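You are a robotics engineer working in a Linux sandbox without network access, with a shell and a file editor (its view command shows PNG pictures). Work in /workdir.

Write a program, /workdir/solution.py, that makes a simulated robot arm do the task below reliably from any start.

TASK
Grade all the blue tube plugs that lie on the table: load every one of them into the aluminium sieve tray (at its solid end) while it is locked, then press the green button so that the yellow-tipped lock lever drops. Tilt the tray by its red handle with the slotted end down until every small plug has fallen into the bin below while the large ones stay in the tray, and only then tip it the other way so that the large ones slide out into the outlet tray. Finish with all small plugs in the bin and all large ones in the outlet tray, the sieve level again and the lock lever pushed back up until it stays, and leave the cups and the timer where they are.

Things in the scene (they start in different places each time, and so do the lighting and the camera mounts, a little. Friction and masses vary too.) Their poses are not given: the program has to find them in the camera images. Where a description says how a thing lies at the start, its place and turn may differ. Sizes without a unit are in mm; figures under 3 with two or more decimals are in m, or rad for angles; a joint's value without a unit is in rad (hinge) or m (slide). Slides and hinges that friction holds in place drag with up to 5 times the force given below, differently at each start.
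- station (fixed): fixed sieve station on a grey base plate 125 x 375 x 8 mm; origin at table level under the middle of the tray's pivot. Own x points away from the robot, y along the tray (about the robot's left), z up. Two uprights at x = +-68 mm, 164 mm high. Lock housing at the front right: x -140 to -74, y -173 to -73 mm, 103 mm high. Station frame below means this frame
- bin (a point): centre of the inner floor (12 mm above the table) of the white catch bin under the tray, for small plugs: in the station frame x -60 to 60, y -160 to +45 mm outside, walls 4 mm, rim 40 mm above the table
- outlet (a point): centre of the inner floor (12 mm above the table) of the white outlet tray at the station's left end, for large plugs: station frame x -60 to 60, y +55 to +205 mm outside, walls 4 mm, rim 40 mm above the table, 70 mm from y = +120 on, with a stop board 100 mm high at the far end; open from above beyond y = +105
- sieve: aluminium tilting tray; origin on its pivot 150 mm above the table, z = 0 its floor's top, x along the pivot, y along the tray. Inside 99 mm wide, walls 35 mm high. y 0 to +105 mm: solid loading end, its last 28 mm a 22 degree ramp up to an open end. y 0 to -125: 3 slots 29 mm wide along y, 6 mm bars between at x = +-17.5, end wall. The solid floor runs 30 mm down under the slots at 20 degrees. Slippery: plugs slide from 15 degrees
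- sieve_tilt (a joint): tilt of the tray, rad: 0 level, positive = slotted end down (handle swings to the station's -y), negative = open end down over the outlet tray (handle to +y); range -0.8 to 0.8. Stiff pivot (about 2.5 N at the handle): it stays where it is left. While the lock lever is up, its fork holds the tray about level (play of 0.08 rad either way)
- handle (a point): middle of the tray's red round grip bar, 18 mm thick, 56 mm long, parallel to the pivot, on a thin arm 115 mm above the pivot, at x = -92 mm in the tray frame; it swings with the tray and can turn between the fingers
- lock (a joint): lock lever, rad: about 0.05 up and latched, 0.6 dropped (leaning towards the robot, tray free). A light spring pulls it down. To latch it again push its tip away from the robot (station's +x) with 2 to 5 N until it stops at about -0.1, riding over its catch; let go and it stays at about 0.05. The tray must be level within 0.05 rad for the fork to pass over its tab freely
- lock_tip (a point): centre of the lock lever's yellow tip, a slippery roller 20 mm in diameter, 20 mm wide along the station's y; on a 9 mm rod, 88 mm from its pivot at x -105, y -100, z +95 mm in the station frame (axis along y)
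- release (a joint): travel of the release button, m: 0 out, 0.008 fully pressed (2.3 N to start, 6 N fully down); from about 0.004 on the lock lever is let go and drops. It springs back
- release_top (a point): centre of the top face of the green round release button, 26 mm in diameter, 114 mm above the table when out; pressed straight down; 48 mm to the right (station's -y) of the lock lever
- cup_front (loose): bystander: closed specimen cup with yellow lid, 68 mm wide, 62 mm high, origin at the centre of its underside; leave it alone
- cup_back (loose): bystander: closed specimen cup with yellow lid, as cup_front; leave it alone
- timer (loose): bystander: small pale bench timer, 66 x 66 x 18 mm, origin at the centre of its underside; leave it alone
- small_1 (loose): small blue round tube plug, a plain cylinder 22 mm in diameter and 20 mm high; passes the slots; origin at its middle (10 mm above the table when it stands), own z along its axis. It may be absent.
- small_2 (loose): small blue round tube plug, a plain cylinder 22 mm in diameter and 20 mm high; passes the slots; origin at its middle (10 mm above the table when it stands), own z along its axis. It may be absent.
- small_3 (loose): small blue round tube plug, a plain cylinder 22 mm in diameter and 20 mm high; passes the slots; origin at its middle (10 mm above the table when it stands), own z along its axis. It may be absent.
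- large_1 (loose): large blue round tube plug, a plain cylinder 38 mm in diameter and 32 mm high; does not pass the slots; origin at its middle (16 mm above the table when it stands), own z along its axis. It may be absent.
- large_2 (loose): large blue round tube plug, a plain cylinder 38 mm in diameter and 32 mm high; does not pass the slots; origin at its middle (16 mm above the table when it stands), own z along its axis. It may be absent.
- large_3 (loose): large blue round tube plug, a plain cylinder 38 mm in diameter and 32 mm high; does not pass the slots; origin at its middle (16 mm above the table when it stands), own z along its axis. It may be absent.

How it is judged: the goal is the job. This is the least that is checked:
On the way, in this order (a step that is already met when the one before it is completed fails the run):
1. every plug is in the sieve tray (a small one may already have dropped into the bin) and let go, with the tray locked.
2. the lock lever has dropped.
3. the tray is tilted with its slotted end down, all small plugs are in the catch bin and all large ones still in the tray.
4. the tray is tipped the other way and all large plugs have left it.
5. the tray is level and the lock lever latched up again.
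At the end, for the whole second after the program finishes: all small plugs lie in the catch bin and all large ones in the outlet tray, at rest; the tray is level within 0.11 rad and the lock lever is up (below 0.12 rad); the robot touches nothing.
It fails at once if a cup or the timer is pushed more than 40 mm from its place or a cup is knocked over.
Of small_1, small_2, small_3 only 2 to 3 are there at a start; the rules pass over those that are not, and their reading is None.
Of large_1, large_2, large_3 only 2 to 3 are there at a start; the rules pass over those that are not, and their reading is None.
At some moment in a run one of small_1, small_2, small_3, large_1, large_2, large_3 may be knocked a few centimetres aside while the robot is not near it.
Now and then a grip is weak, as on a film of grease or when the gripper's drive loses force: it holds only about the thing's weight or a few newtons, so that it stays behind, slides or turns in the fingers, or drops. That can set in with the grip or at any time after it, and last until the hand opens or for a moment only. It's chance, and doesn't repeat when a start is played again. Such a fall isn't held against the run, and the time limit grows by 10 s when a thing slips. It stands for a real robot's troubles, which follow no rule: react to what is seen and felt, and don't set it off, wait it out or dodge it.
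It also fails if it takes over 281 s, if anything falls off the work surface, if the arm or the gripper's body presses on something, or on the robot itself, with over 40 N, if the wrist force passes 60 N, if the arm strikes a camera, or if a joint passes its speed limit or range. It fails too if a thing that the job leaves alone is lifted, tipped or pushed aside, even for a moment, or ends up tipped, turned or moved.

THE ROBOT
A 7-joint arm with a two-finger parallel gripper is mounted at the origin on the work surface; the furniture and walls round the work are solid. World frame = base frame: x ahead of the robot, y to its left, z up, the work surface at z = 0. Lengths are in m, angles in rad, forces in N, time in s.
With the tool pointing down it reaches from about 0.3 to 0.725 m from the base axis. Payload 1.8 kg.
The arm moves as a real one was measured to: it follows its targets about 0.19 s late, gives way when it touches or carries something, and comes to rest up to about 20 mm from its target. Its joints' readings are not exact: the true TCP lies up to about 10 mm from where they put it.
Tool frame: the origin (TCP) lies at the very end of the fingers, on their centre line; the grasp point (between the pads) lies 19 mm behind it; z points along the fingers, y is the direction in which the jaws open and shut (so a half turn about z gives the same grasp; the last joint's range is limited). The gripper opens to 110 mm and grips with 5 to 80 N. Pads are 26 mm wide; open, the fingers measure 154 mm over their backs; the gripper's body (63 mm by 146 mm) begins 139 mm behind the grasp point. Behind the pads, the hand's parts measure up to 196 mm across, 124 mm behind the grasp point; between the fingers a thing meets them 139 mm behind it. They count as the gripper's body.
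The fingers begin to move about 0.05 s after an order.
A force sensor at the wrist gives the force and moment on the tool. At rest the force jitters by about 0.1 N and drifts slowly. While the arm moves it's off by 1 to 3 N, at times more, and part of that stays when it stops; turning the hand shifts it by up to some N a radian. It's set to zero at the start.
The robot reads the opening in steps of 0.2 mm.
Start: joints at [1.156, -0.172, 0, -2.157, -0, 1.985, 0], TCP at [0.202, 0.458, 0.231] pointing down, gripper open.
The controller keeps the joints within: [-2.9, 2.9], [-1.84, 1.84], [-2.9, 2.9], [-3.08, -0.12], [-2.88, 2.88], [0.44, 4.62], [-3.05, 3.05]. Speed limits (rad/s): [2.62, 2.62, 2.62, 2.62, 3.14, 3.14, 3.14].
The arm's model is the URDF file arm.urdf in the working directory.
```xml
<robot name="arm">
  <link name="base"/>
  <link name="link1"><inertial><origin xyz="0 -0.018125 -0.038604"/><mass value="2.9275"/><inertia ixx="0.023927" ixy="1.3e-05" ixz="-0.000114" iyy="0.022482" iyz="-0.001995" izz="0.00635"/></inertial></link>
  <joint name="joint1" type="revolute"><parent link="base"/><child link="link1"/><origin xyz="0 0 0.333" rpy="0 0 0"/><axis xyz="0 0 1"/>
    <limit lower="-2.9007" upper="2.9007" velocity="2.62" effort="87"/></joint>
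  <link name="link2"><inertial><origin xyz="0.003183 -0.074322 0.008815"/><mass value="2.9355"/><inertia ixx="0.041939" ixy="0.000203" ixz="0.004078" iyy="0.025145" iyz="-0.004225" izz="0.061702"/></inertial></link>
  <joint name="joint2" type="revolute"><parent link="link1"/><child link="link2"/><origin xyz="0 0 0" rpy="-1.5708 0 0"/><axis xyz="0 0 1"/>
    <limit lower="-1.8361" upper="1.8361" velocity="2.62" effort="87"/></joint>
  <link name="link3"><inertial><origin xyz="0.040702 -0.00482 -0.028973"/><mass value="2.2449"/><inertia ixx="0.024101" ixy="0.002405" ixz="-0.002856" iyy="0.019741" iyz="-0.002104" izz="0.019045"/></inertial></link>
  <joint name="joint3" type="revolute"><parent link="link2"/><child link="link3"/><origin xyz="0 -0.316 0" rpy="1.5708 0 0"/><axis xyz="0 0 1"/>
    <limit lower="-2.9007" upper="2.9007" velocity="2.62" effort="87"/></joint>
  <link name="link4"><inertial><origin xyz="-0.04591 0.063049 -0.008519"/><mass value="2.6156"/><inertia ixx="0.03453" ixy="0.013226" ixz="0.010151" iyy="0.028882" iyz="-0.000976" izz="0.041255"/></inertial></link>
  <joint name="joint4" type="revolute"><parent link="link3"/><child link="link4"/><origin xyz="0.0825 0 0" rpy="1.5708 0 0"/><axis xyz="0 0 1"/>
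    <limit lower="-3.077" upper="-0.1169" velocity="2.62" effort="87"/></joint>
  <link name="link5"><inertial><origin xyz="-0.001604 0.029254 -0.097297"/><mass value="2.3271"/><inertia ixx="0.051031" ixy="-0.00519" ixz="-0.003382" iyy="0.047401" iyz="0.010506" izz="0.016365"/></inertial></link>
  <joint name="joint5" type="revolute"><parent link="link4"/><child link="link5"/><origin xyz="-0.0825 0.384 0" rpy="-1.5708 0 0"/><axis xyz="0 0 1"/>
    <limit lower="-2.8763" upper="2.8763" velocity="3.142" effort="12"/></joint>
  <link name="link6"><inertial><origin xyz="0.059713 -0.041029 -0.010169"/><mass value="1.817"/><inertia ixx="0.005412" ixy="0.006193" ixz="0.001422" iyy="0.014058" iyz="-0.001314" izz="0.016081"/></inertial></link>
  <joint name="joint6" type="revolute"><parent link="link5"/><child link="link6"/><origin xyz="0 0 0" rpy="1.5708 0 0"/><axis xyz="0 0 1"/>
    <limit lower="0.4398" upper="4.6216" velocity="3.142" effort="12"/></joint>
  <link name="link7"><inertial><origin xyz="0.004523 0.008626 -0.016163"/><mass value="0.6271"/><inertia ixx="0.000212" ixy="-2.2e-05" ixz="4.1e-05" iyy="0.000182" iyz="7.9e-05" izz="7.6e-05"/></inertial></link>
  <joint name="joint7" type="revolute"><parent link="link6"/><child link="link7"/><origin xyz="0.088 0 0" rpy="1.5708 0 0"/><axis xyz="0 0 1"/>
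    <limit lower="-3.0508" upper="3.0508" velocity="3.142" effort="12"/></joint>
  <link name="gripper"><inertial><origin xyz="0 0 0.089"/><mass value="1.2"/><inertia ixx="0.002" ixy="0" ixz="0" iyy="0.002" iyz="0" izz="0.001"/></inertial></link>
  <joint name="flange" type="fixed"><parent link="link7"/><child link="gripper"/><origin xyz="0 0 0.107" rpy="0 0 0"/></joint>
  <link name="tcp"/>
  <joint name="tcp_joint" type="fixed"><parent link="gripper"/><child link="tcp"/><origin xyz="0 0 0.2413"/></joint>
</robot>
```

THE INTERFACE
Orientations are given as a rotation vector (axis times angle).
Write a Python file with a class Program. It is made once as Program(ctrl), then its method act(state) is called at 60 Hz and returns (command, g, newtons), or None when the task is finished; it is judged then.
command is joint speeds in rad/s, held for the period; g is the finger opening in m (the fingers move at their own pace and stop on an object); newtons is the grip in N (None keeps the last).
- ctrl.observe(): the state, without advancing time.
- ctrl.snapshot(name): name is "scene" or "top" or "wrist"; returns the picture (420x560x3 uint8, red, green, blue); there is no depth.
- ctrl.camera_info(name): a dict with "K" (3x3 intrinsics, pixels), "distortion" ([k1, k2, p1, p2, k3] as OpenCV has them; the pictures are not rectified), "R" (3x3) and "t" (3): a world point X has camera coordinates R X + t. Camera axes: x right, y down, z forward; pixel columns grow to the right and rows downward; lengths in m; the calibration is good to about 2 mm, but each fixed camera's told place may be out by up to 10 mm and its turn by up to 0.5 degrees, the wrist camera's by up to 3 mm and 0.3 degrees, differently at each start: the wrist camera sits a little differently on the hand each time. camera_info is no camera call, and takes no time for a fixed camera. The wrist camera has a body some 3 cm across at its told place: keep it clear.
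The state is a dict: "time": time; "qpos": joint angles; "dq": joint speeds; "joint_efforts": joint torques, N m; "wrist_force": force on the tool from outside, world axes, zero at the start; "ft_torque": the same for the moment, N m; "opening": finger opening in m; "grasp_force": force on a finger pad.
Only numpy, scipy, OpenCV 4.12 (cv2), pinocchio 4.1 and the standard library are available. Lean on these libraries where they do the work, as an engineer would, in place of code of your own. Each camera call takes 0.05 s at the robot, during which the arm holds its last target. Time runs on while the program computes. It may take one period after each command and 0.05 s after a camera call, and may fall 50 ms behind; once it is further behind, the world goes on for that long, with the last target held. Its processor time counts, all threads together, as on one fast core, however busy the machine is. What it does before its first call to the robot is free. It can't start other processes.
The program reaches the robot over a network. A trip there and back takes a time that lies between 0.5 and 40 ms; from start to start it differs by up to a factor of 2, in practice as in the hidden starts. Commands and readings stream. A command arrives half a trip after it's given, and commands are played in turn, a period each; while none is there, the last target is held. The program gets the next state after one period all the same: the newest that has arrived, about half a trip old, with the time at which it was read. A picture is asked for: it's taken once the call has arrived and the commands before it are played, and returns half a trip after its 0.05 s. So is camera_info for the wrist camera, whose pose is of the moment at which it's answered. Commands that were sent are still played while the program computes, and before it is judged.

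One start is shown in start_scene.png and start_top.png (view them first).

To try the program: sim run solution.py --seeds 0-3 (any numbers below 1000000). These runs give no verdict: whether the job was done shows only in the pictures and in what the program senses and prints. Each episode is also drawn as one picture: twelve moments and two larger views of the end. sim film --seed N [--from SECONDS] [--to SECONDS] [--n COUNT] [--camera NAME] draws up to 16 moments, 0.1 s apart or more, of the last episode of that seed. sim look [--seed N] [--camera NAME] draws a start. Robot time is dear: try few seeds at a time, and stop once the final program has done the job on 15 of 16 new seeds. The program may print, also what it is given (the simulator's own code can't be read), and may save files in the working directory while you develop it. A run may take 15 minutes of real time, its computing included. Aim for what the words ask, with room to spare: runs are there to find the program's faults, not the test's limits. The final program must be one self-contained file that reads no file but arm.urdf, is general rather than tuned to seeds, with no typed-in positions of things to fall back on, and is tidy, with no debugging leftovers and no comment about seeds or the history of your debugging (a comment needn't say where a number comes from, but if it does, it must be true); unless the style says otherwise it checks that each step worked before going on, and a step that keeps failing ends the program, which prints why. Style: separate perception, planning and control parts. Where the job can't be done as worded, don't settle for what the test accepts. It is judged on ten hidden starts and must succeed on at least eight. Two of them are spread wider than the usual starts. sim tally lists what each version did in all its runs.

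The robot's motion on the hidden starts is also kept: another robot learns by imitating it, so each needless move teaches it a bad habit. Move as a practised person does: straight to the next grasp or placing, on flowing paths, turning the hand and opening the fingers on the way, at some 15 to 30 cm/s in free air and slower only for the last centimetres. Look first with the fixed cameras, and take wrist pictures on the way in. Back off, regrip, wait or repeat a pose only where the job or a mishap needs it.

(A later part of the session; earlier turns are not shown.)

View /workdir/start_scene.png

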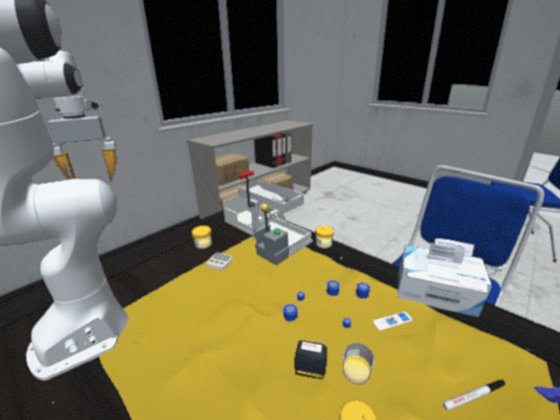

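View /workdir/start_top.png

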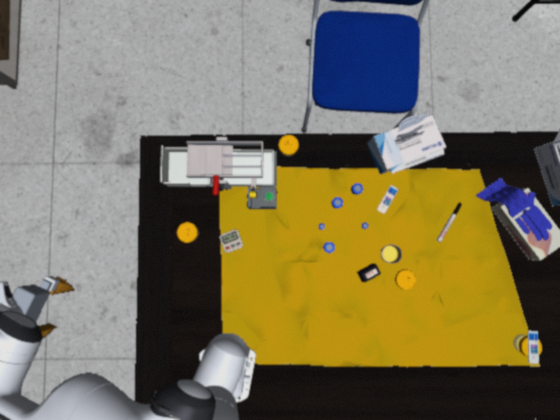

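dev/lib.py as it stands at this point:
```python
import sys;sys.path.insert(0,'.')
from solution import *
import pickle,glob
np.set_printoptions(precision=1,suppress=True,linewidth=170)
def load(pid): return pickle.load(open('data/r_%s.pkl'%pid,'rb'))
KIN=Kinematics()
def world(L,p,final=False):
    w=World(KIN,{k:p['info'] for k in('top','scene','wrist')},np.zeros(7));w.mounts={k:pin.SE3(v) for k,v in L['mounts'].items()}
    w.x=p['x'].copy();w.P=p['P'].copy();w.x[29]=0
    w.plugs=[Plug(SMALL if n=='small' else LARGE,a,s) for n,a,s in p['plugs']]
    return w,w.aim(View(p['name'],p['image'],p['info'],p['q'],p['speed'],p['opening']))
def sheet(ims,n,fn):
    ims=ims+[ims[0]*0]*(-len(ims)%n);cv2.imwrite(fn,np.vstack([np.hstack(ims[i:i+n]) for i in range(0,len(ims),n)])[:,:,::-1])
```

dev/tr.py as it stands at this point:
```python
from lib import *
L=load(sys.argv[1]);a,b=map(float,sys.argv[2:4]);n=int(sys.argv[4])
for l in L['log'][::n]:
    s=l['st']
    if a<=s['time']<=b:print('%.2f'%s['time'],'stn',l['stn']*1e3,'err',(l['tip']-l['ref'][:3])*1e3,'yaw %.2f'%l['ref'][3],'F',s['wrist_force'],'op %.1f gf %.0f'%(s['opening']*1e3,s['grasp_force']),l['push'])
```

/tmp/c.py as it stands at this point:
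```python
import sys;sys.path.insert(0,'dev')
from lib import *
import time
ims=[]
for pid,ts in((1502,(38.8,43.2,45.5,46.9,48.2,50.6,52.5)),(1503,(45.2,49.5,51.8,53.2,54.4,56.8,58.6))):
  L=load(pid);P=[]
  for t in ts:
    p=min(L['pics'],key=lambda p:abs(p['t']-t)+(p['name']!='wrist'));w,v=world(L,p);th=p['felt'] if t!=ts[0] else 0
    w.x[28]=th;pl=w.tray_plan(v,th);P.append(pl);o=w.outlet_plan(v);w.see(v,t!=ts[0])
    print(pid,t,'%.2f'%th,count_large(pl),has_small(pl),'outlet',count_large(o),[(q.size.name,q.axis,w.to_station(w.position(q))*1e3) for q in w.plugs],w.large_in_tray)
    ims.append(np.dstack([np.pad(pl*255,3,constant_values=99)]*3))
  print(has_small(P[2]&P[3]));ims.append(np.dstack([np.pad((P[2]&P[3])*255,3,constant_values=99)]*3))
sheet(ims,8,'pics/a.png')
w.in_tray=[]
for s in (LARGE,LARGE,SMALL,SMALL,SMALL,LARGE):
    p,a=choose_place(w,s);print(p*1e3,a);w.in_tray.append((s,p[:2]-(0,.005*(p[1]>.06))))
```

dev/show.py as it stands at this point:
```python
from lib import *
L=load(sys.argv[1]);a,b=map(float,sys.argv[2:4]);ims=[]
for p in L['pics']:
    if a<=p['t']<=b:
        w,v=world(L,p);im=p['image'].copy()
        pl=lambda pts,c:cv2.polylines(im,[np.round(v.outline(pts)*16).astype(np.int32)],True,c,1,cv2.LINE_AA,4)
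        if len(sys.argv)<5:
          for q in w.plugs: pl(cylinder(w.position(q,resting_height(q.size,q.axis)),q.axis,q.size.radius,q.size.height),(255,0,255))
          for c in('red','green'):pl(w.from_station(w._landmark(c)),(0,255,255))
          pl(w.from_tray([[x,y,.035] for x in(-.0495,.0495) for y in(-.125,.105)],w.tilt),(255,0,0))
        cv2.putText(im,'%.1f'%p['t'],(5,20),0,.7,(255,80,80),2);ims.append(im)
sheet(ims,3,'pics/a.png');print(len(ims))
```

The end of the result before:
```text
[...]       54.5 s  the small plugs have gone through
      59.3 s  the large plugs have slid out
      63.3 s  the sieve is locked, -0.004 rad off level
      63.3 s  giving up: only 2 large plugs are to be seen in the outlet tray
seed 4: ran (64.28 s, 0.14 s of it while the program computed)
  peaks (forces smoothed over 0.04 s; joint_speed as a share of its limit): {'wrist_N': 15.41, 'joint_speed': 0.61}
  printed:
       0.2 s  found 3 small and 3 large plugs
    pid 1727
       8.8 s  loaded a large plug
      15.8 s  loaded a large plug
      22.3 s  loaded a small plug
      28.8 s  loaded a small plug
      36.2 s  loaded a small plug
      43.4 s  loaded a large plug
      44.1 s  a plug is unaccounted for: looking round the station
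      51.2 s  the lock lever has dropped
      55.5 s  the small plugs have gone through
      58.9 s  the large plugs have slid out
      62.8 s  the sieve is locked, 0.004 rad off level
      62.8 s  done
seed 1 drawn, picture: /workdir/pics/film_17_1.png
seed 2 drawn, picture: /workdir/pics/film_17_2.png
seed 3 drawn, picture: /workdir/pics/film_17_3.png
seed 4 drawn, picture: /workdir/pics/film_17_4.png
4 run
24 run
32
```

```bash
cd /workdir; cat > dev/ends.py <<'E'
from lib import *
ims=[]
for pid in sys.argv[1:]:
    L=load(pid);W=[p for p in L['pics'] if p['name']=='wrist']
    ts=[t for t,s in L['say'] if 'lever has dropped' in s] or [1e9]
    pre=[p for p in W if p['t']<ts[0]][-1];post=[p for p in W if p['t']>ts[0]]
    sel=[pre]+([([p for p in post if p['felt']>.42] or post)[-1],([p for p in post if p['felt']<-.6] or post)[-1],post[-2]] if len(post)>1 else [pre]*3)
    for p in sel:
        im=p['image'][20:270,60:540].copy();cv2.putText(im,'%s %.1f %.2f'%(pid,p['t'],p['felt']),(5,240),0,.6,(255,60,60),2);ims.append(im)
    lg=L['log'];print(pid,'max cpu %.3f'%max(l['cpu'] for l in lg[1:]),'max err',np.max([abs(l['tip']-l['ref'][:3]) for l in lg if l['st']['time']<ts[0]-2.5],0)*1e3,'dq',L['x'][:7]*1e3,'mount',L['x'][7:13]*1e3)
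sheet(ims,4,'pics/a.png')
E
python3 dev/ends.py 1723 1722 1725 1727; python3 dev/show.py 1722 36.5 38; 
```

```bash
cd /workdir; cp pics/a.png pics/b.png; python3 dev/ends.py 1723 1722 1725 1727 >/dev/null; cat > dev/surv2.py <<'E'
from lib import *
import io,contextlib
ims=[];H=[]
for f in sorted(glob.glob('data/p*.pkl'),key=lambda f:int(f.split('_')[1][:-4]))[int(sys.argv[1]):]:
    d=pickle.load(open(f,'rb'))
    class C:
        camera_info=lambda s,n:d[n][1]
        snapshot=lambda s,n:d[n][0]
        observe=lambda s:d['state']
    j=Job(C())
    with contextlib.redirect_stdout(io.StringIO()):j.survey()
    w=j.world;v=w.aim(View('top',d['top'][0],d['top'][1]));im=v.image.copy()
    for p in w.plugs:cv2.circle(im,tuple(np.round(v.project(w.position(p,.01))[0]).astype(int).tolist()),11 if p.size is LARGE else 7,(255,0,0),1)
    hs=[];oth=[]
    for b in v.blobs('blue'):
        c=v.at_height(centroid(b),.02)[0];m=cv2.mean(v.hsv,paint(im.shape,[b])&v.mask('blue'))[0]
        if np.hypot(*c[:2])<.8:(hs if min(np.linalg.norm(w.position(p,.02)-c) for p in w.plugs)<.01 else oth).append(m)
    sc=View('scene',d['scene'][0],d['scene'][1]);w.aim(sc);ro=cylinder(roller_point(LEVER_UP),Y,.008,.016)
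    print(f,j.expected[SMALL],j.expected[LARGE],w.x[25:29]*1e3,'hue %.1f %.1f other %.1f'%(min(hs),max(hs),max(oth)),'mount',w.x[7:10]*1e3,'lever %.2f'%sc.share(sc.mask('yellow'),sc.outline(w.from_station(ro))))
    ims.append(cv2.resize(im[120:310,140:430],None,fx=1.6,fy=1.6))
sheet(ims,4,'pics/c.png')
E
python3 dev/surv2.py 8
```

View /workdir/pics/a.png

View /workdir/pics/b.png

View /workdir/pics/c.png

```text
1723 max cpu 0.030 max err [10.5 15.   8.2] dq [ 4.4 -0.5  4.1 -7.6 12.4 -6.1 16. ] mount [ 2.2 -0.3  0.4  1.   2.2  1.9]
1722 max cpu 0.034 max err [13.  16.3 11.1] dq [ 2.6  1.4  4.6 -5.8 13.2 -7.  12.8] mount [ 1.2 -1.2 -1.7 -0.1 -0.9  0.2]
1725 max cpu 0.034 max err [17.1 17.4 20.8] dq [ 4.9  3.4  2.6 -5.1 12.  -6.9 15.2] mount [0.8 0.6 0.3 0.9 2.  2.2]
1727 max cpu 0.036 max err [14.3 15.1 20.9] dq [ 2.9 -0.5  4.3 -6.6 12.6 -6.  17.2] mount [ 1.4  1.5 -1.8  0.4  1.6  2.3]
2
```

```text
data/p11_1796.pkl 3 3 [ 620.9  -14.  -112.1  -12.7] hue 113.1 114.5 other 107.6 mount [0.1 0.2 4.4] lever 0.88
data/p10_1797.pkl 2 2 [598.6  26.6  83.4  -3.7] hue 112.3 113.3 other 108.1 mount [1.7 0.2 0.4] lever 0.85
data/p9_1799.pkl 1 2 [627.5 -15.4 -90.6   1.3] hue 112.7 113.9 other 114.8 mount [ 2.7 -0.3 -0.9] lever 0.88
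data/p8_1800.pkl 2 2 [ 574.5    0.1 -112.2   -3.2] hue 113.3 114.6 other 107.4 mount [-0.2 -0.6 -0.5] lever 0.86
data/p12_1829.pkl 3 3 [590.7  30.7 -72.3   5.4] hue 111.1 111.8 other 107.9 mount [1.4 1.2 0.9] lever 0.62
data/p13_1832.pkl 3 2 [625.   26.  -47.7  -3.9] hue 113.4 115.0 other 107.9 mount [-0.4  0.6  0.6] lever 0.86
data/p15_1835.pkl 2 3 [588.4 -19.   57.7  -0.7] hue 112.1 114.0 other 107.1 mount [ 0.6 -0.5  0.6] lever 0.85
data/p14_1837.pkl 3 2 [ 611.8   19.8 -106.4    0.9] hue 110.6 113.1 other 108.7 mount [ 3.6 -0.1  2.8] lever 0.85
data/p16_1861.pkl 2 2 [604.6  -4.8 -44.3  -2.9] hue 112.7 113.1 other 107.7 mount [ 0.6 -1.6  3.2] lever 0.83
data/p17_1864.pkl 0 2 [620.  -15.7 -44.5  -0.8] hue 113.0 113.2 other 114.5 mount [1.2 1.8 1.6] lever 0.91
data/p19_1867.pkl 3 3 [598.8  13.7 -90.2   9.3] hue 112.7 114.5 other 107.3 mount [ 0.6 -1.   0.5] lever 0.88
data/p18_1870.pkl 2 3 [ 596.1   34.  -103.5    6.1] hue 112.9 115.9 other 107.6 mount [2.5 0.1 0.6] lever 0.85
data/p20_1893.pkl 1 2 [593.6  -8.   -1.4 -14.3] hue 112.6 115.6 other 117.4 mount [0.9 0.3 1.1] lever 1.00
data/p21_1896.pkl 3 3 [ 622.5    9.9 -100.6   -6.6] hue 112.6 115.0 other 108.9 mount [0.5 1.3 0.4] lever 1.00
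data/p22_1899.pkl 3 3 [594.4 -19.7  18.5  -1.4] hue 111.6 113.6 other 108.2 mount [ 0.5  0.2 -0.6] lever 0.86
data/p23_1902.pkl 3 2 [611.3   6.1 -90.8  -2.6] hue 113.6 116.0 other 107.6 mount [ 0.4 -0.1  0.9] lever 0.74
data/p24_1925.pkl 2 2 [591.5   4.6   4.   -2.8] hue 111.1 114.3 other 107.4 mount [2.9 3.  0.2] lever 0.94
data/p25_1928.pkl 3 3 [583.3 -37.5 -45.7  -0.4] hue 115.3 117.6 other 109.1 mount [ 2.5 -0.  -0.4] lever 0.83
data/p26_1931.pkl 3 3 [598.  -10.   37.    4.4] hue 113.0 115.3 other 108.5 mount [ 1.7 -1.3  0.5] lever 0.83
data/p27_1939.pkl 3 3 [617.4  -5.5 -38.7  -5.3] hue 112.9 114.0 other 107.6 mount [-0.8  1.2 -0.6] lever 0.93
data/p28_1957.pkl 3 2 [ 615.    35.  -103.8    4.9] hue 112.4 113.4 other 107.7 mount [ 1.9  2.3 -0.4] lever 0.70
data/p29_1960.pkl 3 2 [582.2  -3.8 -52.7   3.7] hue 113.4 115.8 other 108.7 mount [ 0.7 -0.6  0.3] lever 0.79
data/p30_1963.pkl 2 3 [589.7  -6.6  15.4   5.7] hue 113.2 115.4 other 107.6 mount [ 1.1  0.1 -1.1] lever 0.91
data/p31_1972.pkl 3 3 [604.9  10.   32.1  -2.9] hue 113.0 115.9 other 108.4 mount [-1.1  1.9  0.2] lever 0.88
```

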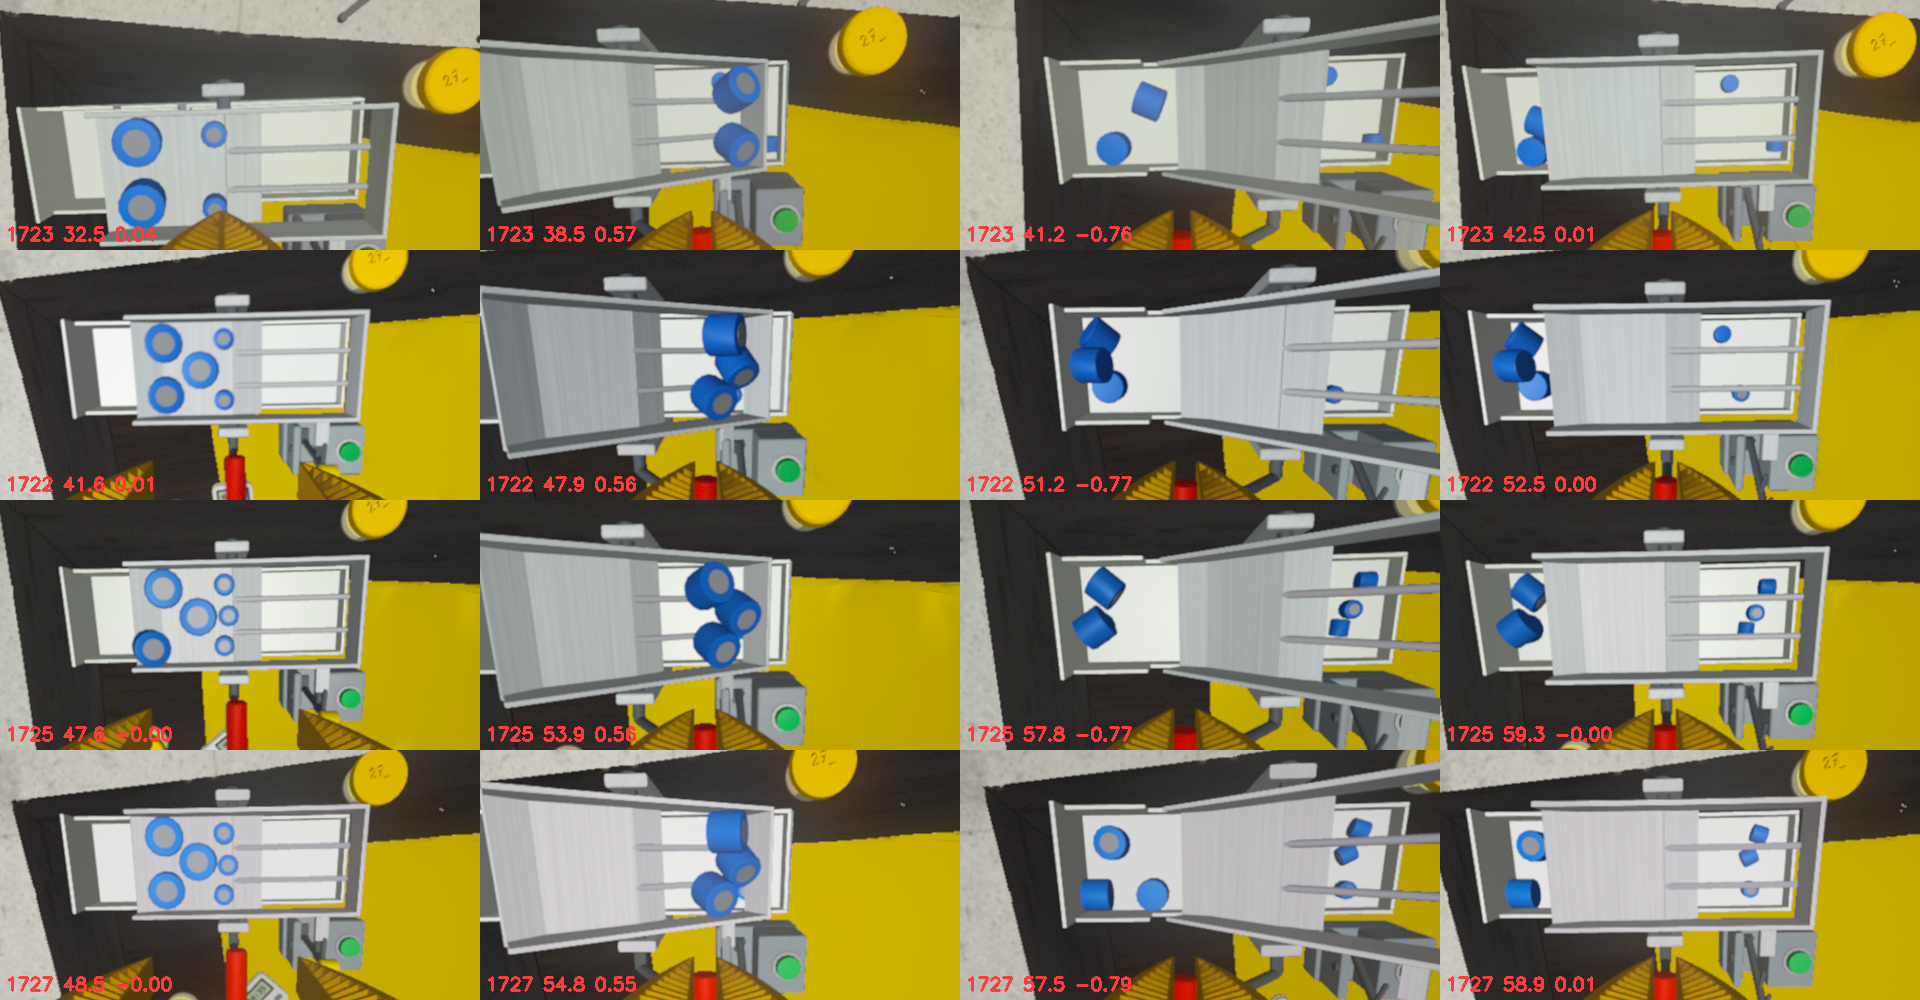

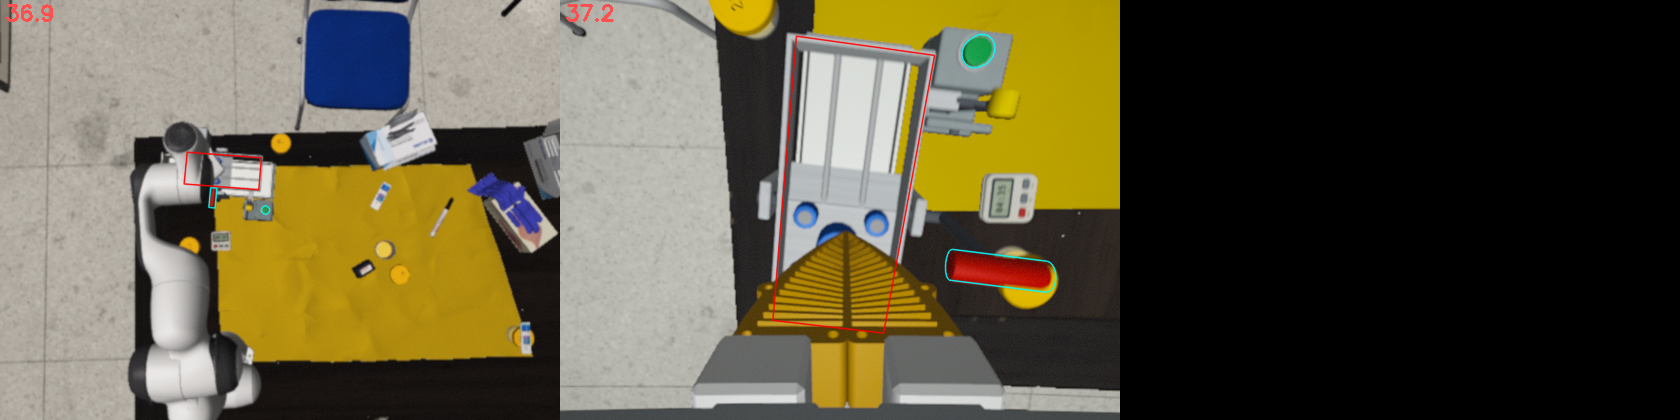

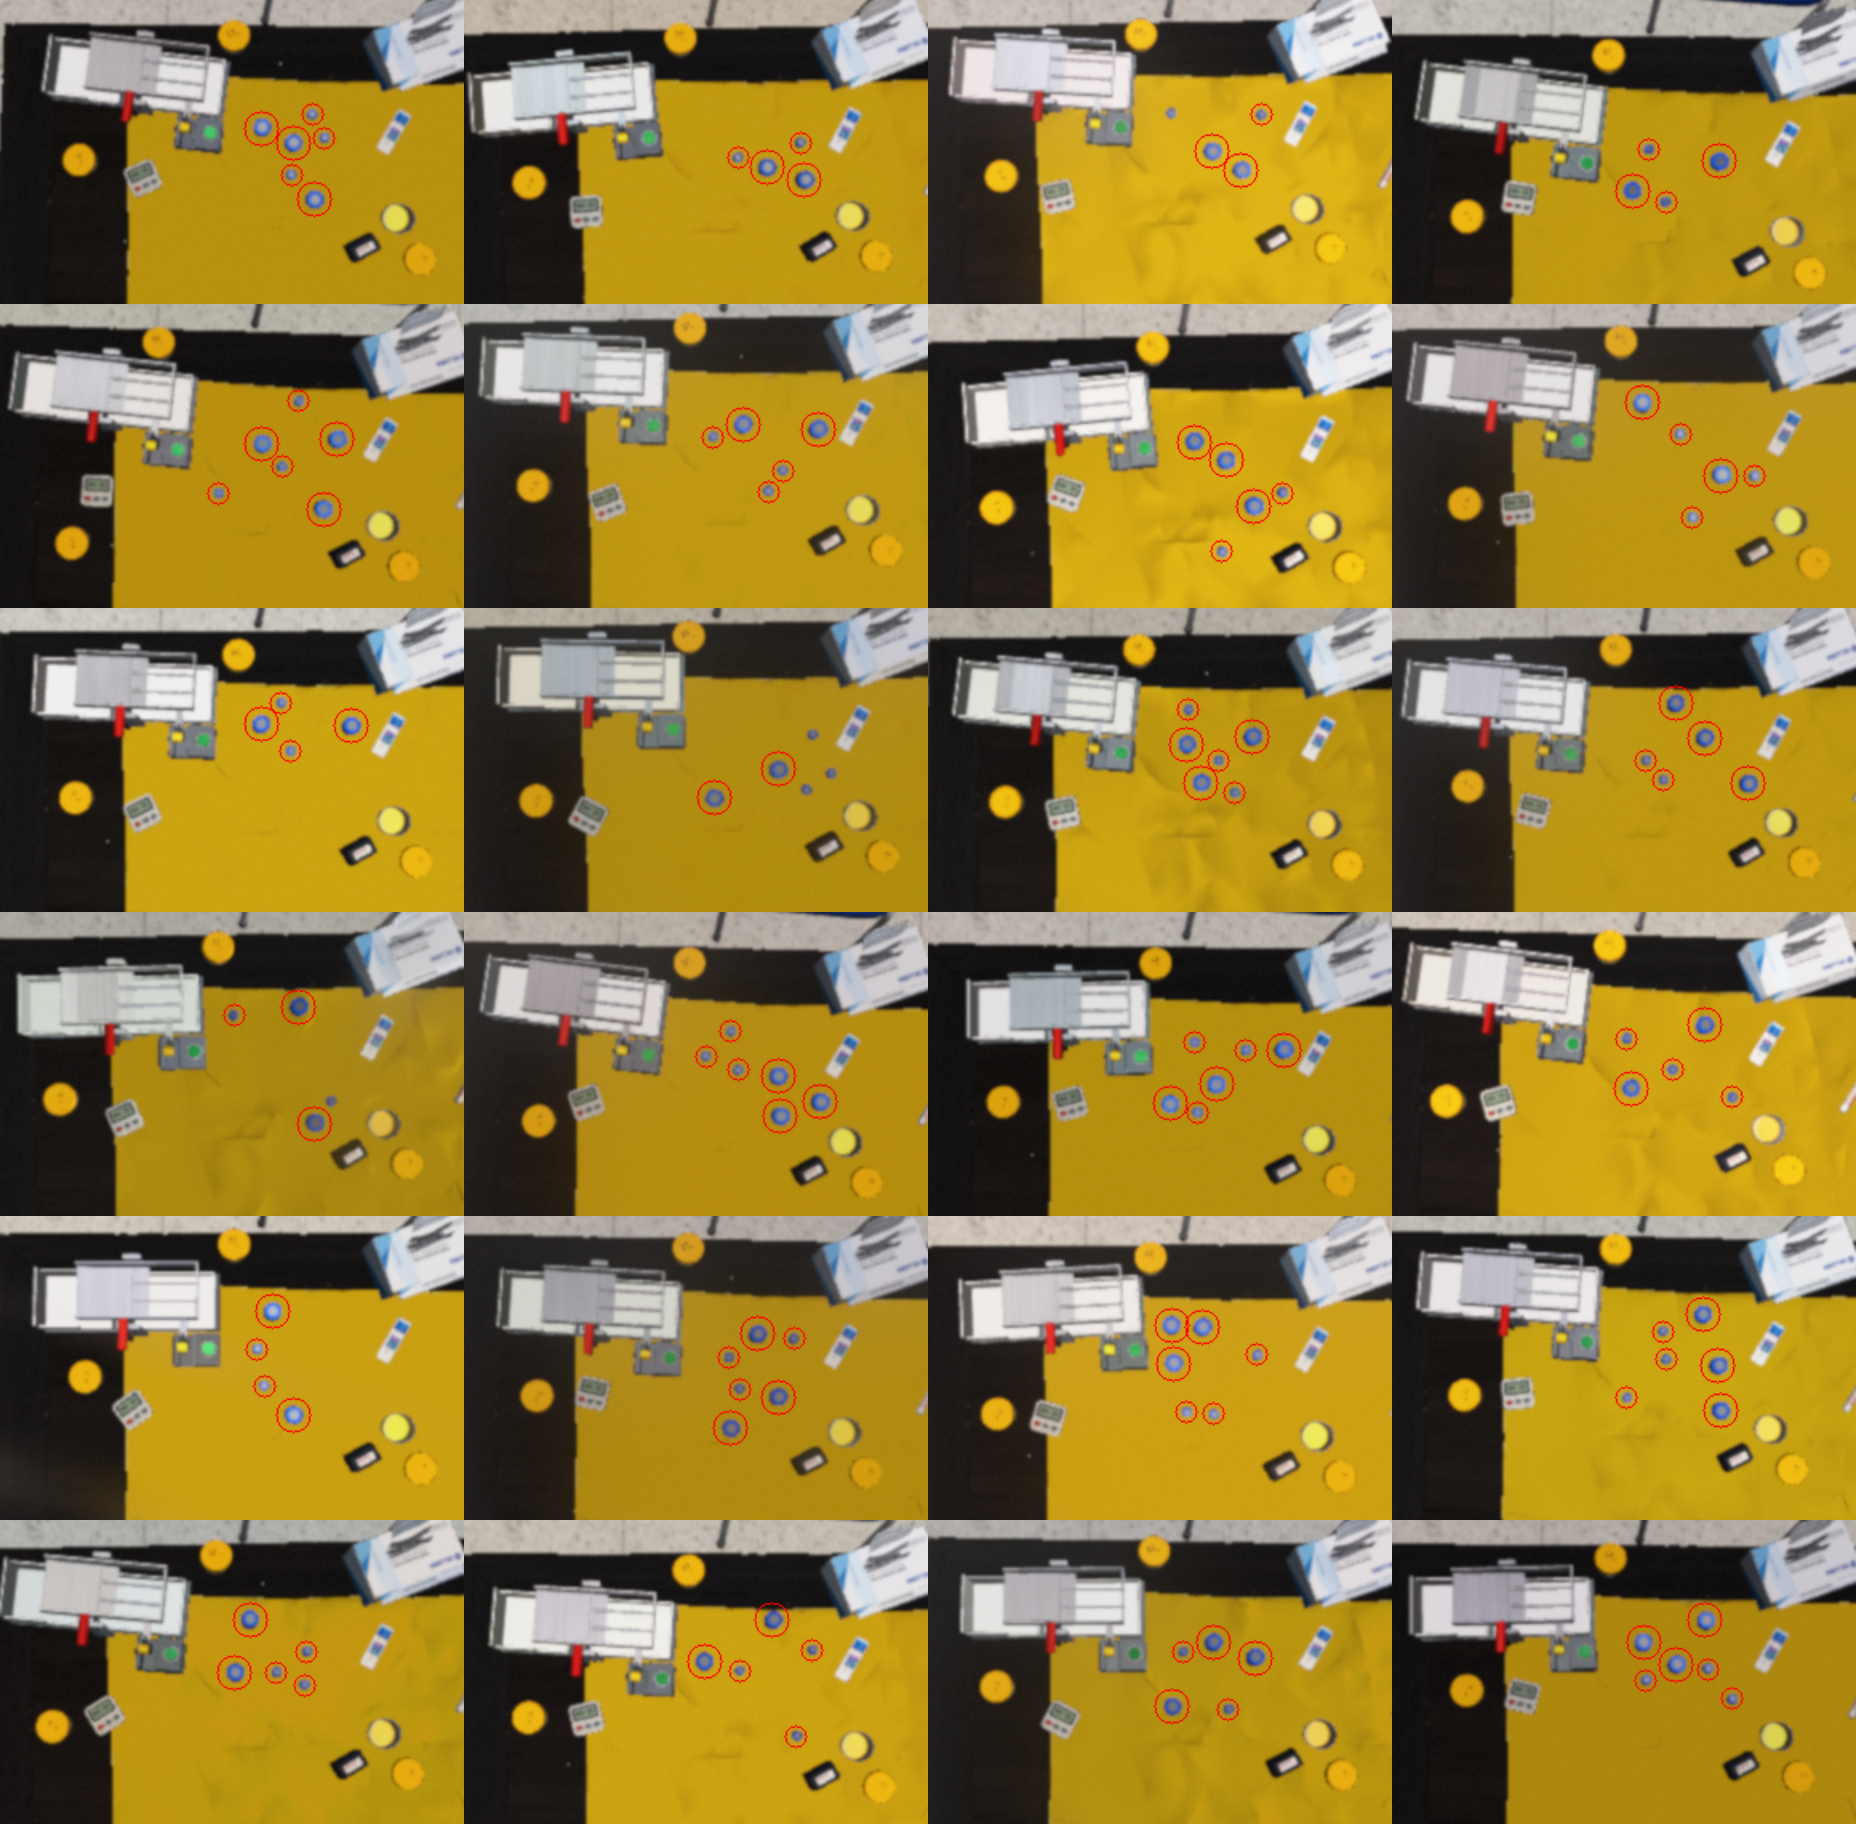

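```bash
cd /workdir; sim film --seed 3 --from 55.3 --to 56.8 --n 16 --camera wrist; cp pics/part_*_3.png /tmp/f1.png; ls -t pics | head -2; python3 dev/tr.py 1725 41.2 43.6 4;  python3 - <<'E'
import sys;sys.path.insert(0,'dev')
from lib import *
for pid in(1725,1723):
  L=load(pid);last=0
  for l in L['log']:
    e=(l['tip']-l['ref'][:3])*1e3;t=l['st']['time']
    if abs(e).max()>5 and t-last>.05 and t<32: print(pid,'%.2f'%t,e,l['stn']*1e3,'%.3f'%l['cpu']);last=t
E
```

View /tmp/f1.png

```text
picture: /workdir/pics/part_1_3.png
part_1_3.png
c.png
41.21 stn [-13.9 -86.4 227.3] err [-0.5 -0.2 -0.7] yaw -1.56 F [-0.  -0.3  0. ] op 35.1 gf 20 [ 0. -0.  0.]
41.27 stn [-11.8 -67.9 227.2] err [-0.4 -0.3 -0.8] yaw -1.57 F [ 0.4 -0.9  0.3] op 35.1 gf 20 [ 0. -0.  0.]
41.34 stn [ -9.7 -49.3 227.1] err [-0.2 -0.3 -0.9] yaw -1.57 F [-0.1 -1.4  0.2] op 35.1 gf 20 [ 0. -0.  0.]
41.41 stn [ -7.6 -30.6 227.2] err [-0.2 -0.1 -0.8] yaw -1.57 F [-0.5 -1.7 -0.5] op 35.1 gf 20 [ 0. -0.  0.]
41.48 stn [ -6.1 -12.  227.2] err [-0.6 -0.1 -0.8] yaw -1.57 F [-0.2 -1.1 -0.1] op 35.1 gf 20 [ 0. -0.  0.]
41.54 stn [ -5.1   5.8 227.2] err [-1.6 -0.2 -0.6] yaw -1.57 F [-0.7  1.7 -0.3] op 35.1 gf 20 [ 0. -0.  0.]
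41.61 stn [ -4.   20.9 226.3] err [-2.1 -0.4 -0.2] yaw -1.57 F [0.5 1.7 1. ] op 35.1 gf 20 [ 0. -0.  0.]
41.67 stn [ -2.7  31.2 223.3] err [-1.9 -0.7  0.4] yaw -1.57 F [-1.1  1.7 -0.3] op 35.1 gf 20 [ 0. -0.  0.]
41.74 stn [ -1.   36.4 217.8] err [-0.8 -0.9  1.1] yaw -1.57 F [-0.1  0.9  0.4] op 35.1 gf 20 [ 0. -0.  0.]
41.81 stn [  0.   37.9 209.7] err [ 0.1 -0.9  1.1] yaw -1.57 F [ 0.4 -0.2 -0.3] op 35.1 gf 20 [ 0. -0.  0.]
41.88 stn [  0.2  38.  200.7] err [ 0.2 -1.   0.7] yaw -1.57 F [-0.2 -1.2 -1. ] op 35.1 gf 20 [ 0. -0.  0.]
41.94 stn [  0.   38.  192.6] err [ 0.  -1.   0.1] yaw -1.57 F [-0.1 -0.1 -1. ] op 35.1 gf 20 [ 0. -0.  0.]
42.01 stn [ -0.2  38.  186.3] err [-0.2 -1.  -0.4] yaw -1.57 F [-0.3  0.2 -1.3] op 35.1 gf 20 [ 0. -0.  0.]
42.08 stn [ -0.3  38.  181.6] err [-0.3 -1.  -0.7] yaw -1.57 F [-0.1 -0.4 -0.7] op 35.1 gf 20 [ 0. -0.  0.]
42.14 stn [ -0.4  38.1 177.8] err [-0.4 -0.9 -0.8] yaw -1.57 F [-0.  -0.2 -0.7] op 35.1 gf 20 [ 0. -0.  0.]
42.21 stn [ -0.4  38.1 174.3] err [-0.4 -0.9 -0.6] yaw -1.57 F [-0.4 -0.4 -1. ] op 35.1 gf 20 [ 0. -0.  0.]
42.27 stn [ -0.3  38.3 171.5] err [-0.3 -0.7 -0.4] yaw -1.57 F [-0.6 -0.2 -0.9] op 35.1 gf 20 [ 0. -0.  0.]
42.34 stn [ -0.2  38.4 169.5] err [-0.2 -0.6 -0.1] yaw -1.57 F [-0.3 -0.1 -0.9] op 35.1 gf 20 [ 0. -0.  0.]
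42.41 stn [ -0.2  38.5 168.6] err [-0.2 -0.5  0.2] yaw -1.57 F [-0.   0.  -0.8] op 35.1 gf 20 [ 0. -0.  0.]
42.48 stn [ -0.1  38.7 168.4] err [-0.1 -0.3  0.3] yaw -1.57 F [-0.3 -0.2 -0.3] op 40.0 gf 0 [ 0. -0.  0.]
42.54 stn [  0.1  38.8 168.4] err [ 0.1 -0.2  0.4] yaw -1.57 F [-0.1 -0.2 -0.1] op 42.2 gf 0 [ 0. -0.  0.]
42.61 stn [  0.2  38.9 168.4] err [ 0.2 -0.1  0.4] yaw -1.57 F [-0.1 -0.1 -0.1] op 42.9 gf 0 [ 0. -0.  0.]
42.67 stn [  0.2  39.  168.4] err [ 0.2 -0.   0.3] yaw -1.57 F [-0.2 -0.1  0.1] op 42.9 gf 0 [ 0. -0.  0.]
42.74 stn [  0.5  39.  168.9] err [ 0.5  0.  -0.7] yaw -1.57 F [-0.4 -0.  -1.3] op 43.1 gf 0 [ 0. -0.  0.]
42.81 stn [  1.6  39.1 172.2] err [ 1.6  0.1 -2. ] yaw -1.57 F [ 0.5 -0.7 -2.3] op 43.1 gf 0 [ 0. -0.  0.]
42.92 stn [  1.9  39.2 189.7] err [ 1.9  0.2 -2.2] yaw -1.57 F [ 0.5  0.6 -0.6] op 28.8 gf 0 [ 0. -0.  0.]
42.99 stn [  2.   38.9 203.6] err [ 2.2  0.7 -1.3] yaw -1.56 F [-0.7  0.4  0.5] op 8.5 gf 0 [ 0. -0.  0.]
43.06 stn [  1.6  36.9 215.7] err [ 2.4  2.1 -0.6] yaw -1.55 F [-0.4  2.5  1.4] op 2.0 gf 0 [ 0. -0.  0.]
43.12 stn [ -0.4  29.3 223.7] err [ 2.1  2.7 -0. ] yaw -1.51 F [0.4 2.5 1.6] op 0.5 gf 0 [ 0. -0.  0.]
43.19 stn [ -5.    2.  229.4] err [ -0.1 -11.1   2.3] yaw -1.45 F [0.7 1.8 2.1] op 0.5 gf 0 [ 0. -0.  0.]
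43.31 stn [ -9.4 -17.5 229.7] err [ 1.7 -0.2  1.7] yaw -1.30 F [ 0.1 -1.3  0.5] op 2.0 gf 0 [ 0. -0.  0.]
43.38 stn [-13.7 -34.9 229.6] err [ 0.8 -0.8  1.3] yaw -1.21 F [-2.  -2.5 -1.1] op 20.3 gf 0 [ 0. -0.  0.]
43.44 stn [-16.2 -48.3 231. ] err [ 1.  -0.7  1.1] yaw -1.13 F [-0.7 -3.3 -0.9] op 46.0 gf 0 [ 0. -0.  0.]
43.51 stn [-18.  -56.3 235.3] err [ 1.  -0.5  0.3] yaw -1.04 F [-0.7 -2.6 -2.4] op 73.3 gf 0 [ 0. -0.  0.]
43.58 stn [-19.2 -59.5 243.9] err [ 0.4 -0.1 -0.3] yaw -0.95 F [ 0.2 -1.5 -1.3] op 93.2 gf 0 [ 0. -0.  0.]
1725 1.93 [  9.9 -13.8   2.3] [-158.7  115.4  297.6] 0.018
1725 2.23 [ 7.5 -9.5  0.4] [-116.7   52.5  309.2] 0.016
1725 2.86 [  3.8 -11.7  -5.7] [-58.  -84.4 277.6] 0.021
1725 3.46 [-7.6 -3.3 -2.9] [ -51.7 -200.8  218.2] 0.020
1725 4.24 [-0.5  0.8 -9.9] [-130.7 -230.1  120.2] 0.016
1725 6.96 [ 4.3 13.4 -0.7] [ -17.9 -146.3  226.9] 0.034
1725 9.59 [ -1.7 -15.    0.4] [  8.2 -55.6 228.4] 0.027
1725 10.07 [ -3.4 -12.8   0.1] [ -12.6 -186.4  227.4] 0.024
1725 10.82 [ -0.2   0.9 -11.1] [ -46.2 -263.   119.8] 0.032
1725 13.53 [ 0.2 15.8 -0.3] [ -11.3 -144.2  227.5] 0.025
1725 16.14 [  0.8 -17.4   1.9] [-20.9 -58.9 229.9] 0.019
1725 16.82 [ -5.1 -12.1  -4.4] [ -38.5 -233.2  205.5] 0.021
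1725 17.47 [  0.    1.1 -10.7] [ -84.  -333.2  108.2] 0.027
1725 20.20 [ 4.9 12.9  0.6] [ -11.  -164.7  226.1] 0.022
1725 22.73 [ -2.9 -14.8   0.6] [ 12.3 -77.2 228.6] 0.019
1725 23.45 [ -2.4 -12.4  -5.7] [ -28.7 -259.1  189.3] 0.027
1725 24.28 [ 0.9  0.5 -6.4] [ -57.3 -379.2   79.5] 0.030
1725 27.03 [ 0.7 12.7  1.2] [ -13.4 -168.6  225.8] 0.016
1725 29.55 [  2.6 -14.9   1.9] [-18.6 -73.5 229.9] 0.031
1725 30.33 [ -0.8 -12.2  -5.9] [  -7.4 -276.7  179.9] 0.016
1725 31.08 [ 0.7  0.5 -6.6] [ -13.2 -415.7   81.2] 0.017
1723 1.87 [ 10.5 -13.3   2.3] [-156.5  114.5  297.2] 0.014
1723 2.16 [ 7.3 -9.1  0. ] [-119.1   49.2  308.9] 0.024
1723 2.79 [  5.  -11.2  -5.7] [-63.3 -85.4 277.4] 0.027
1723 3.84 [-8.7 -9.8 -4.7] [-137.5 -304.3  171.2] 0.024
1723 4.67 [-0.9 -0.9 -5.8] [-270.8 -440.9   90.8] 0.018
1723 7.92 [ 3.3 13.3 -1.3] [ -20.  -142.9  226.5] 0.018
1723 10.57 [ -1.4 -15.    0.3] [ -2.7 -58.4 228.3] 0.016
1723 11.68 [ -6.9 -11.4  -2.9] [-118.8 -323.2  172.6] 0.022
1723 12.51 [ 0.1 -1.3 -6.4] [-219.  -483.3   90.1] 0.024
1723 15.75 [ 0.6 13.3 -0.5] [ -28.4 -146.5  227.1] 0.021
1723 18.37 [  1.7 -14.9   2.1] [-22.7 -56.6 230.1] 0.024
1723 19.25 [ -3.  -12.1  -5.5] [ -52.9 -281.4  178.8] 0.019
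1723 20.02 [ 1.   0.3 -5.4] [ -99.8 -422.3   82.5] 0.023
1723 22.90 [ 3.5 13.2  0.9] [ -14.2 -165.4  226.1] 0.022
1723 25.43 [ -2.7 -14.8   0.4] [  5.7 -75.4 228.4] 0.021
1723 26.37 [ -4.1 -12.2  -5.2] [ -76.8 -305.8  174. ] 0.021
1723 27.18 [ 1.2 -0.1 -6.9] [-137.2 -459.4   81. ] 0.030
1723 30.19 [ 1.7 12.9  1.8] [ -27.9 -169.2  226.7] 0.021
```

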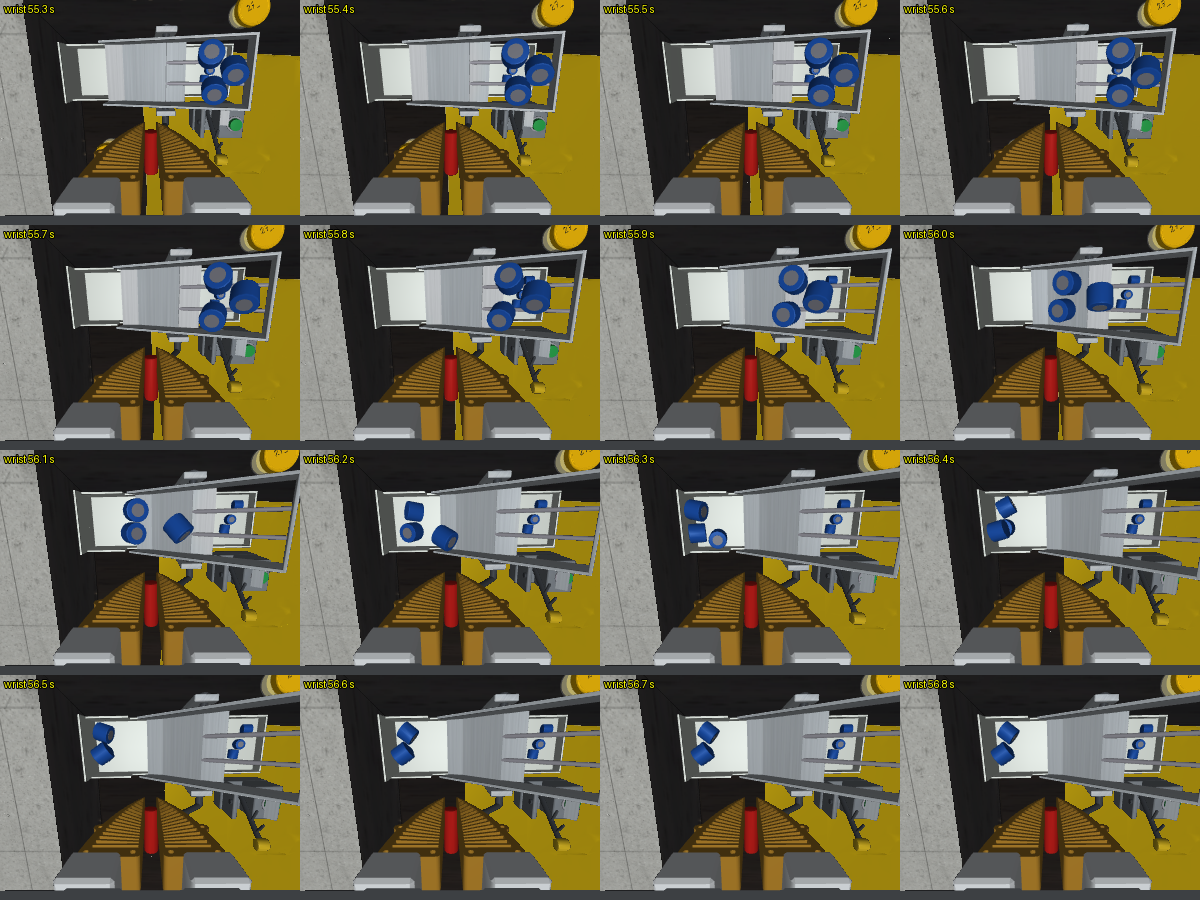

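```bash
cd /workdir; cat > dev/tray.py <<'E'
from lib import *
for pid in sys.argv[1:]:
  L=load(pid)
  for p in L['pics'][3:]:
    if p['name']=='wrist':
        w,v=world(L,p);w.in_tray=None;w.see(v,p['opening']<.037 and p['opening']>.01)
        if w.in_tray:print(pid,'%.1f'%p['t'],w.large_in_tray,*[(s.name[0]+str(x*1e3)) for s,x in sorted(w.in_tray,key=lambda a:(a[0].name,a[1][0]))])
E
python3 dev/tray.py 1725 1727 1722 1723; cat > /tmp/c.py <<'E'
import sys;sys.path.insert(0,'dev')
from lib import *
for f,(r,c) in (('p17_1864',(120+(772-608)/1.6,140+(830-464)/1.6)),('p20_1893',(120+(1101-912)/1.6,140+331/1.6))):
    im=pickle.load(open('data/%s.pkl'%f,'rb'))['top'][0].astype(int);r,c=int(r),int(c);a=im[r-5:r+6,c-5:c+6];print(a[...,2]-a[...,0]);print(a[5].tolist())
E
python3 /tmp/c.py
```

```text
1725 29.6 2 l[-25.3  71.2] l[26.2 71.5] s[-31.   11.4] s[31.3 11.5]
1725 47.6 3 l[-31.7  83.6] l[ 0.  37.6] l[27.4 70.3] s[-30.5  11.1] s[0.9 6.7] s[32.  10.9]
1725 54.5 3 l[-27.3 -77.1] l[ 30.8 -69.9]
1727 29.7 2 l[-25.1  70.4] l[26.3 70.4] s[-31.1  11.6] s[31.4 11.3]
1727 48.5 3 l[-24.7  69.4] l[ 4.2 37.2] l[28.6 69.2] s[-30.8  11.2] s[0.3 6.5] s[32.1 10.9]
1727 55.5 3 l[-27.  -72.5]
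1722 16.5 2 l[-25.6  70.7] l[26.2 70.6]
1722 30.2 2 l[-25.7  70.7] l[26.4 70.8] s[-31.5  10.7] s[31.3 11.1]
1722 41.6 3 l[-24.1  69.2] l[ 1.7 34.2] l[27.9 69.3] s[-30.5  10.2] s[32.6 10.2]
1722 48.5 3 l[-26.8 -73.3]
1723 18.4 2 l[-25.7  71. ] l[26. 72.]
1723 39.1 2 l[-26.6 -99.8] l[ 27.  -97.2]
[[-158 -158 -156 -156 -156 -157 -158 -158 -157 -157 -158]
 [-158 -157 -157 -156 -156 -157 -154 -153 -155 -156 -159]
 [-159 -158 -157 -153 -139 -119 -106 -112 -127 -148 -156]
 [-160 -157 -157 -138  -89  -29   -7  -16  -54 -108 -146]
 [-157 -157 -144  -97  -16   44   46   30   10  -47 -122]
 [-156 -153 -123  -44   39   57   27   16   19  -16 -109]
 [-158 -153 -114  -24   50   53   18    6   16  -13 -107]
 [-157 -153 -133  -61   33   60   39   27   26  -19 -110]
 [-159 -156 -146 -101  -18   29   34   30    1  -64 -131]
 [-159 -157 -153 -135  -99  -68  -52  -50  -73 -119 -152]
 [-160 -157 -157 -154 -146 -137 -129 -128 -138 -151 -156]]
[[175, 141, 19], [171, 136, 18], [155, 122, 32], [114, 96, 70], [78, 83, 117], [82, 96, 139], [103, 110, 130], [105, 109, 121], [105, 107, 124], [125, 114, 109], [165, 132, 56]]
[[-150 -148 -149 -148 -148 -147 -146 -147 -149 -148 -149]
 [-149 -149 -146 -135 -117 -104 -102 -109 -127 -144 -148]
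 [-150 -147 -133  -89  -39  -14  -12  -24  -67 -125 -149]
 [-149 -142 -104  -28   28   29   24   25  -14  -98 -141]
 [-148 -138  -83    7   39   15    7   22   12  -61 -128]
 [-149 -137  -79   13   42   10    1   18   22  -49 -125]
 [-149 -138  -91   -5   41   34   28   27    0  -78 -135]
 [-149 -143 -120  -60    1   27   28    4  -54 -117 -146]
 [-149 -146 -141 -114  -78  -53  -46  -67 -111 -142 -147]
 [-150 -149 -147 -144 -135 -125 -121 -126 -140 -149 -148]
 [-149 -150 -151 -150 -148 -147 -148 -147 -146 -148 -149]]
[[168, 135, 19], [162, 130, 25], [140, 115, 61], [90, 85, 103], [83, 89, 125], [98, 98, 108], [102, 100, 103], [98, 99, 116], [96, 95, 118], [128, 108, 79], [159, 129, 34]]
```

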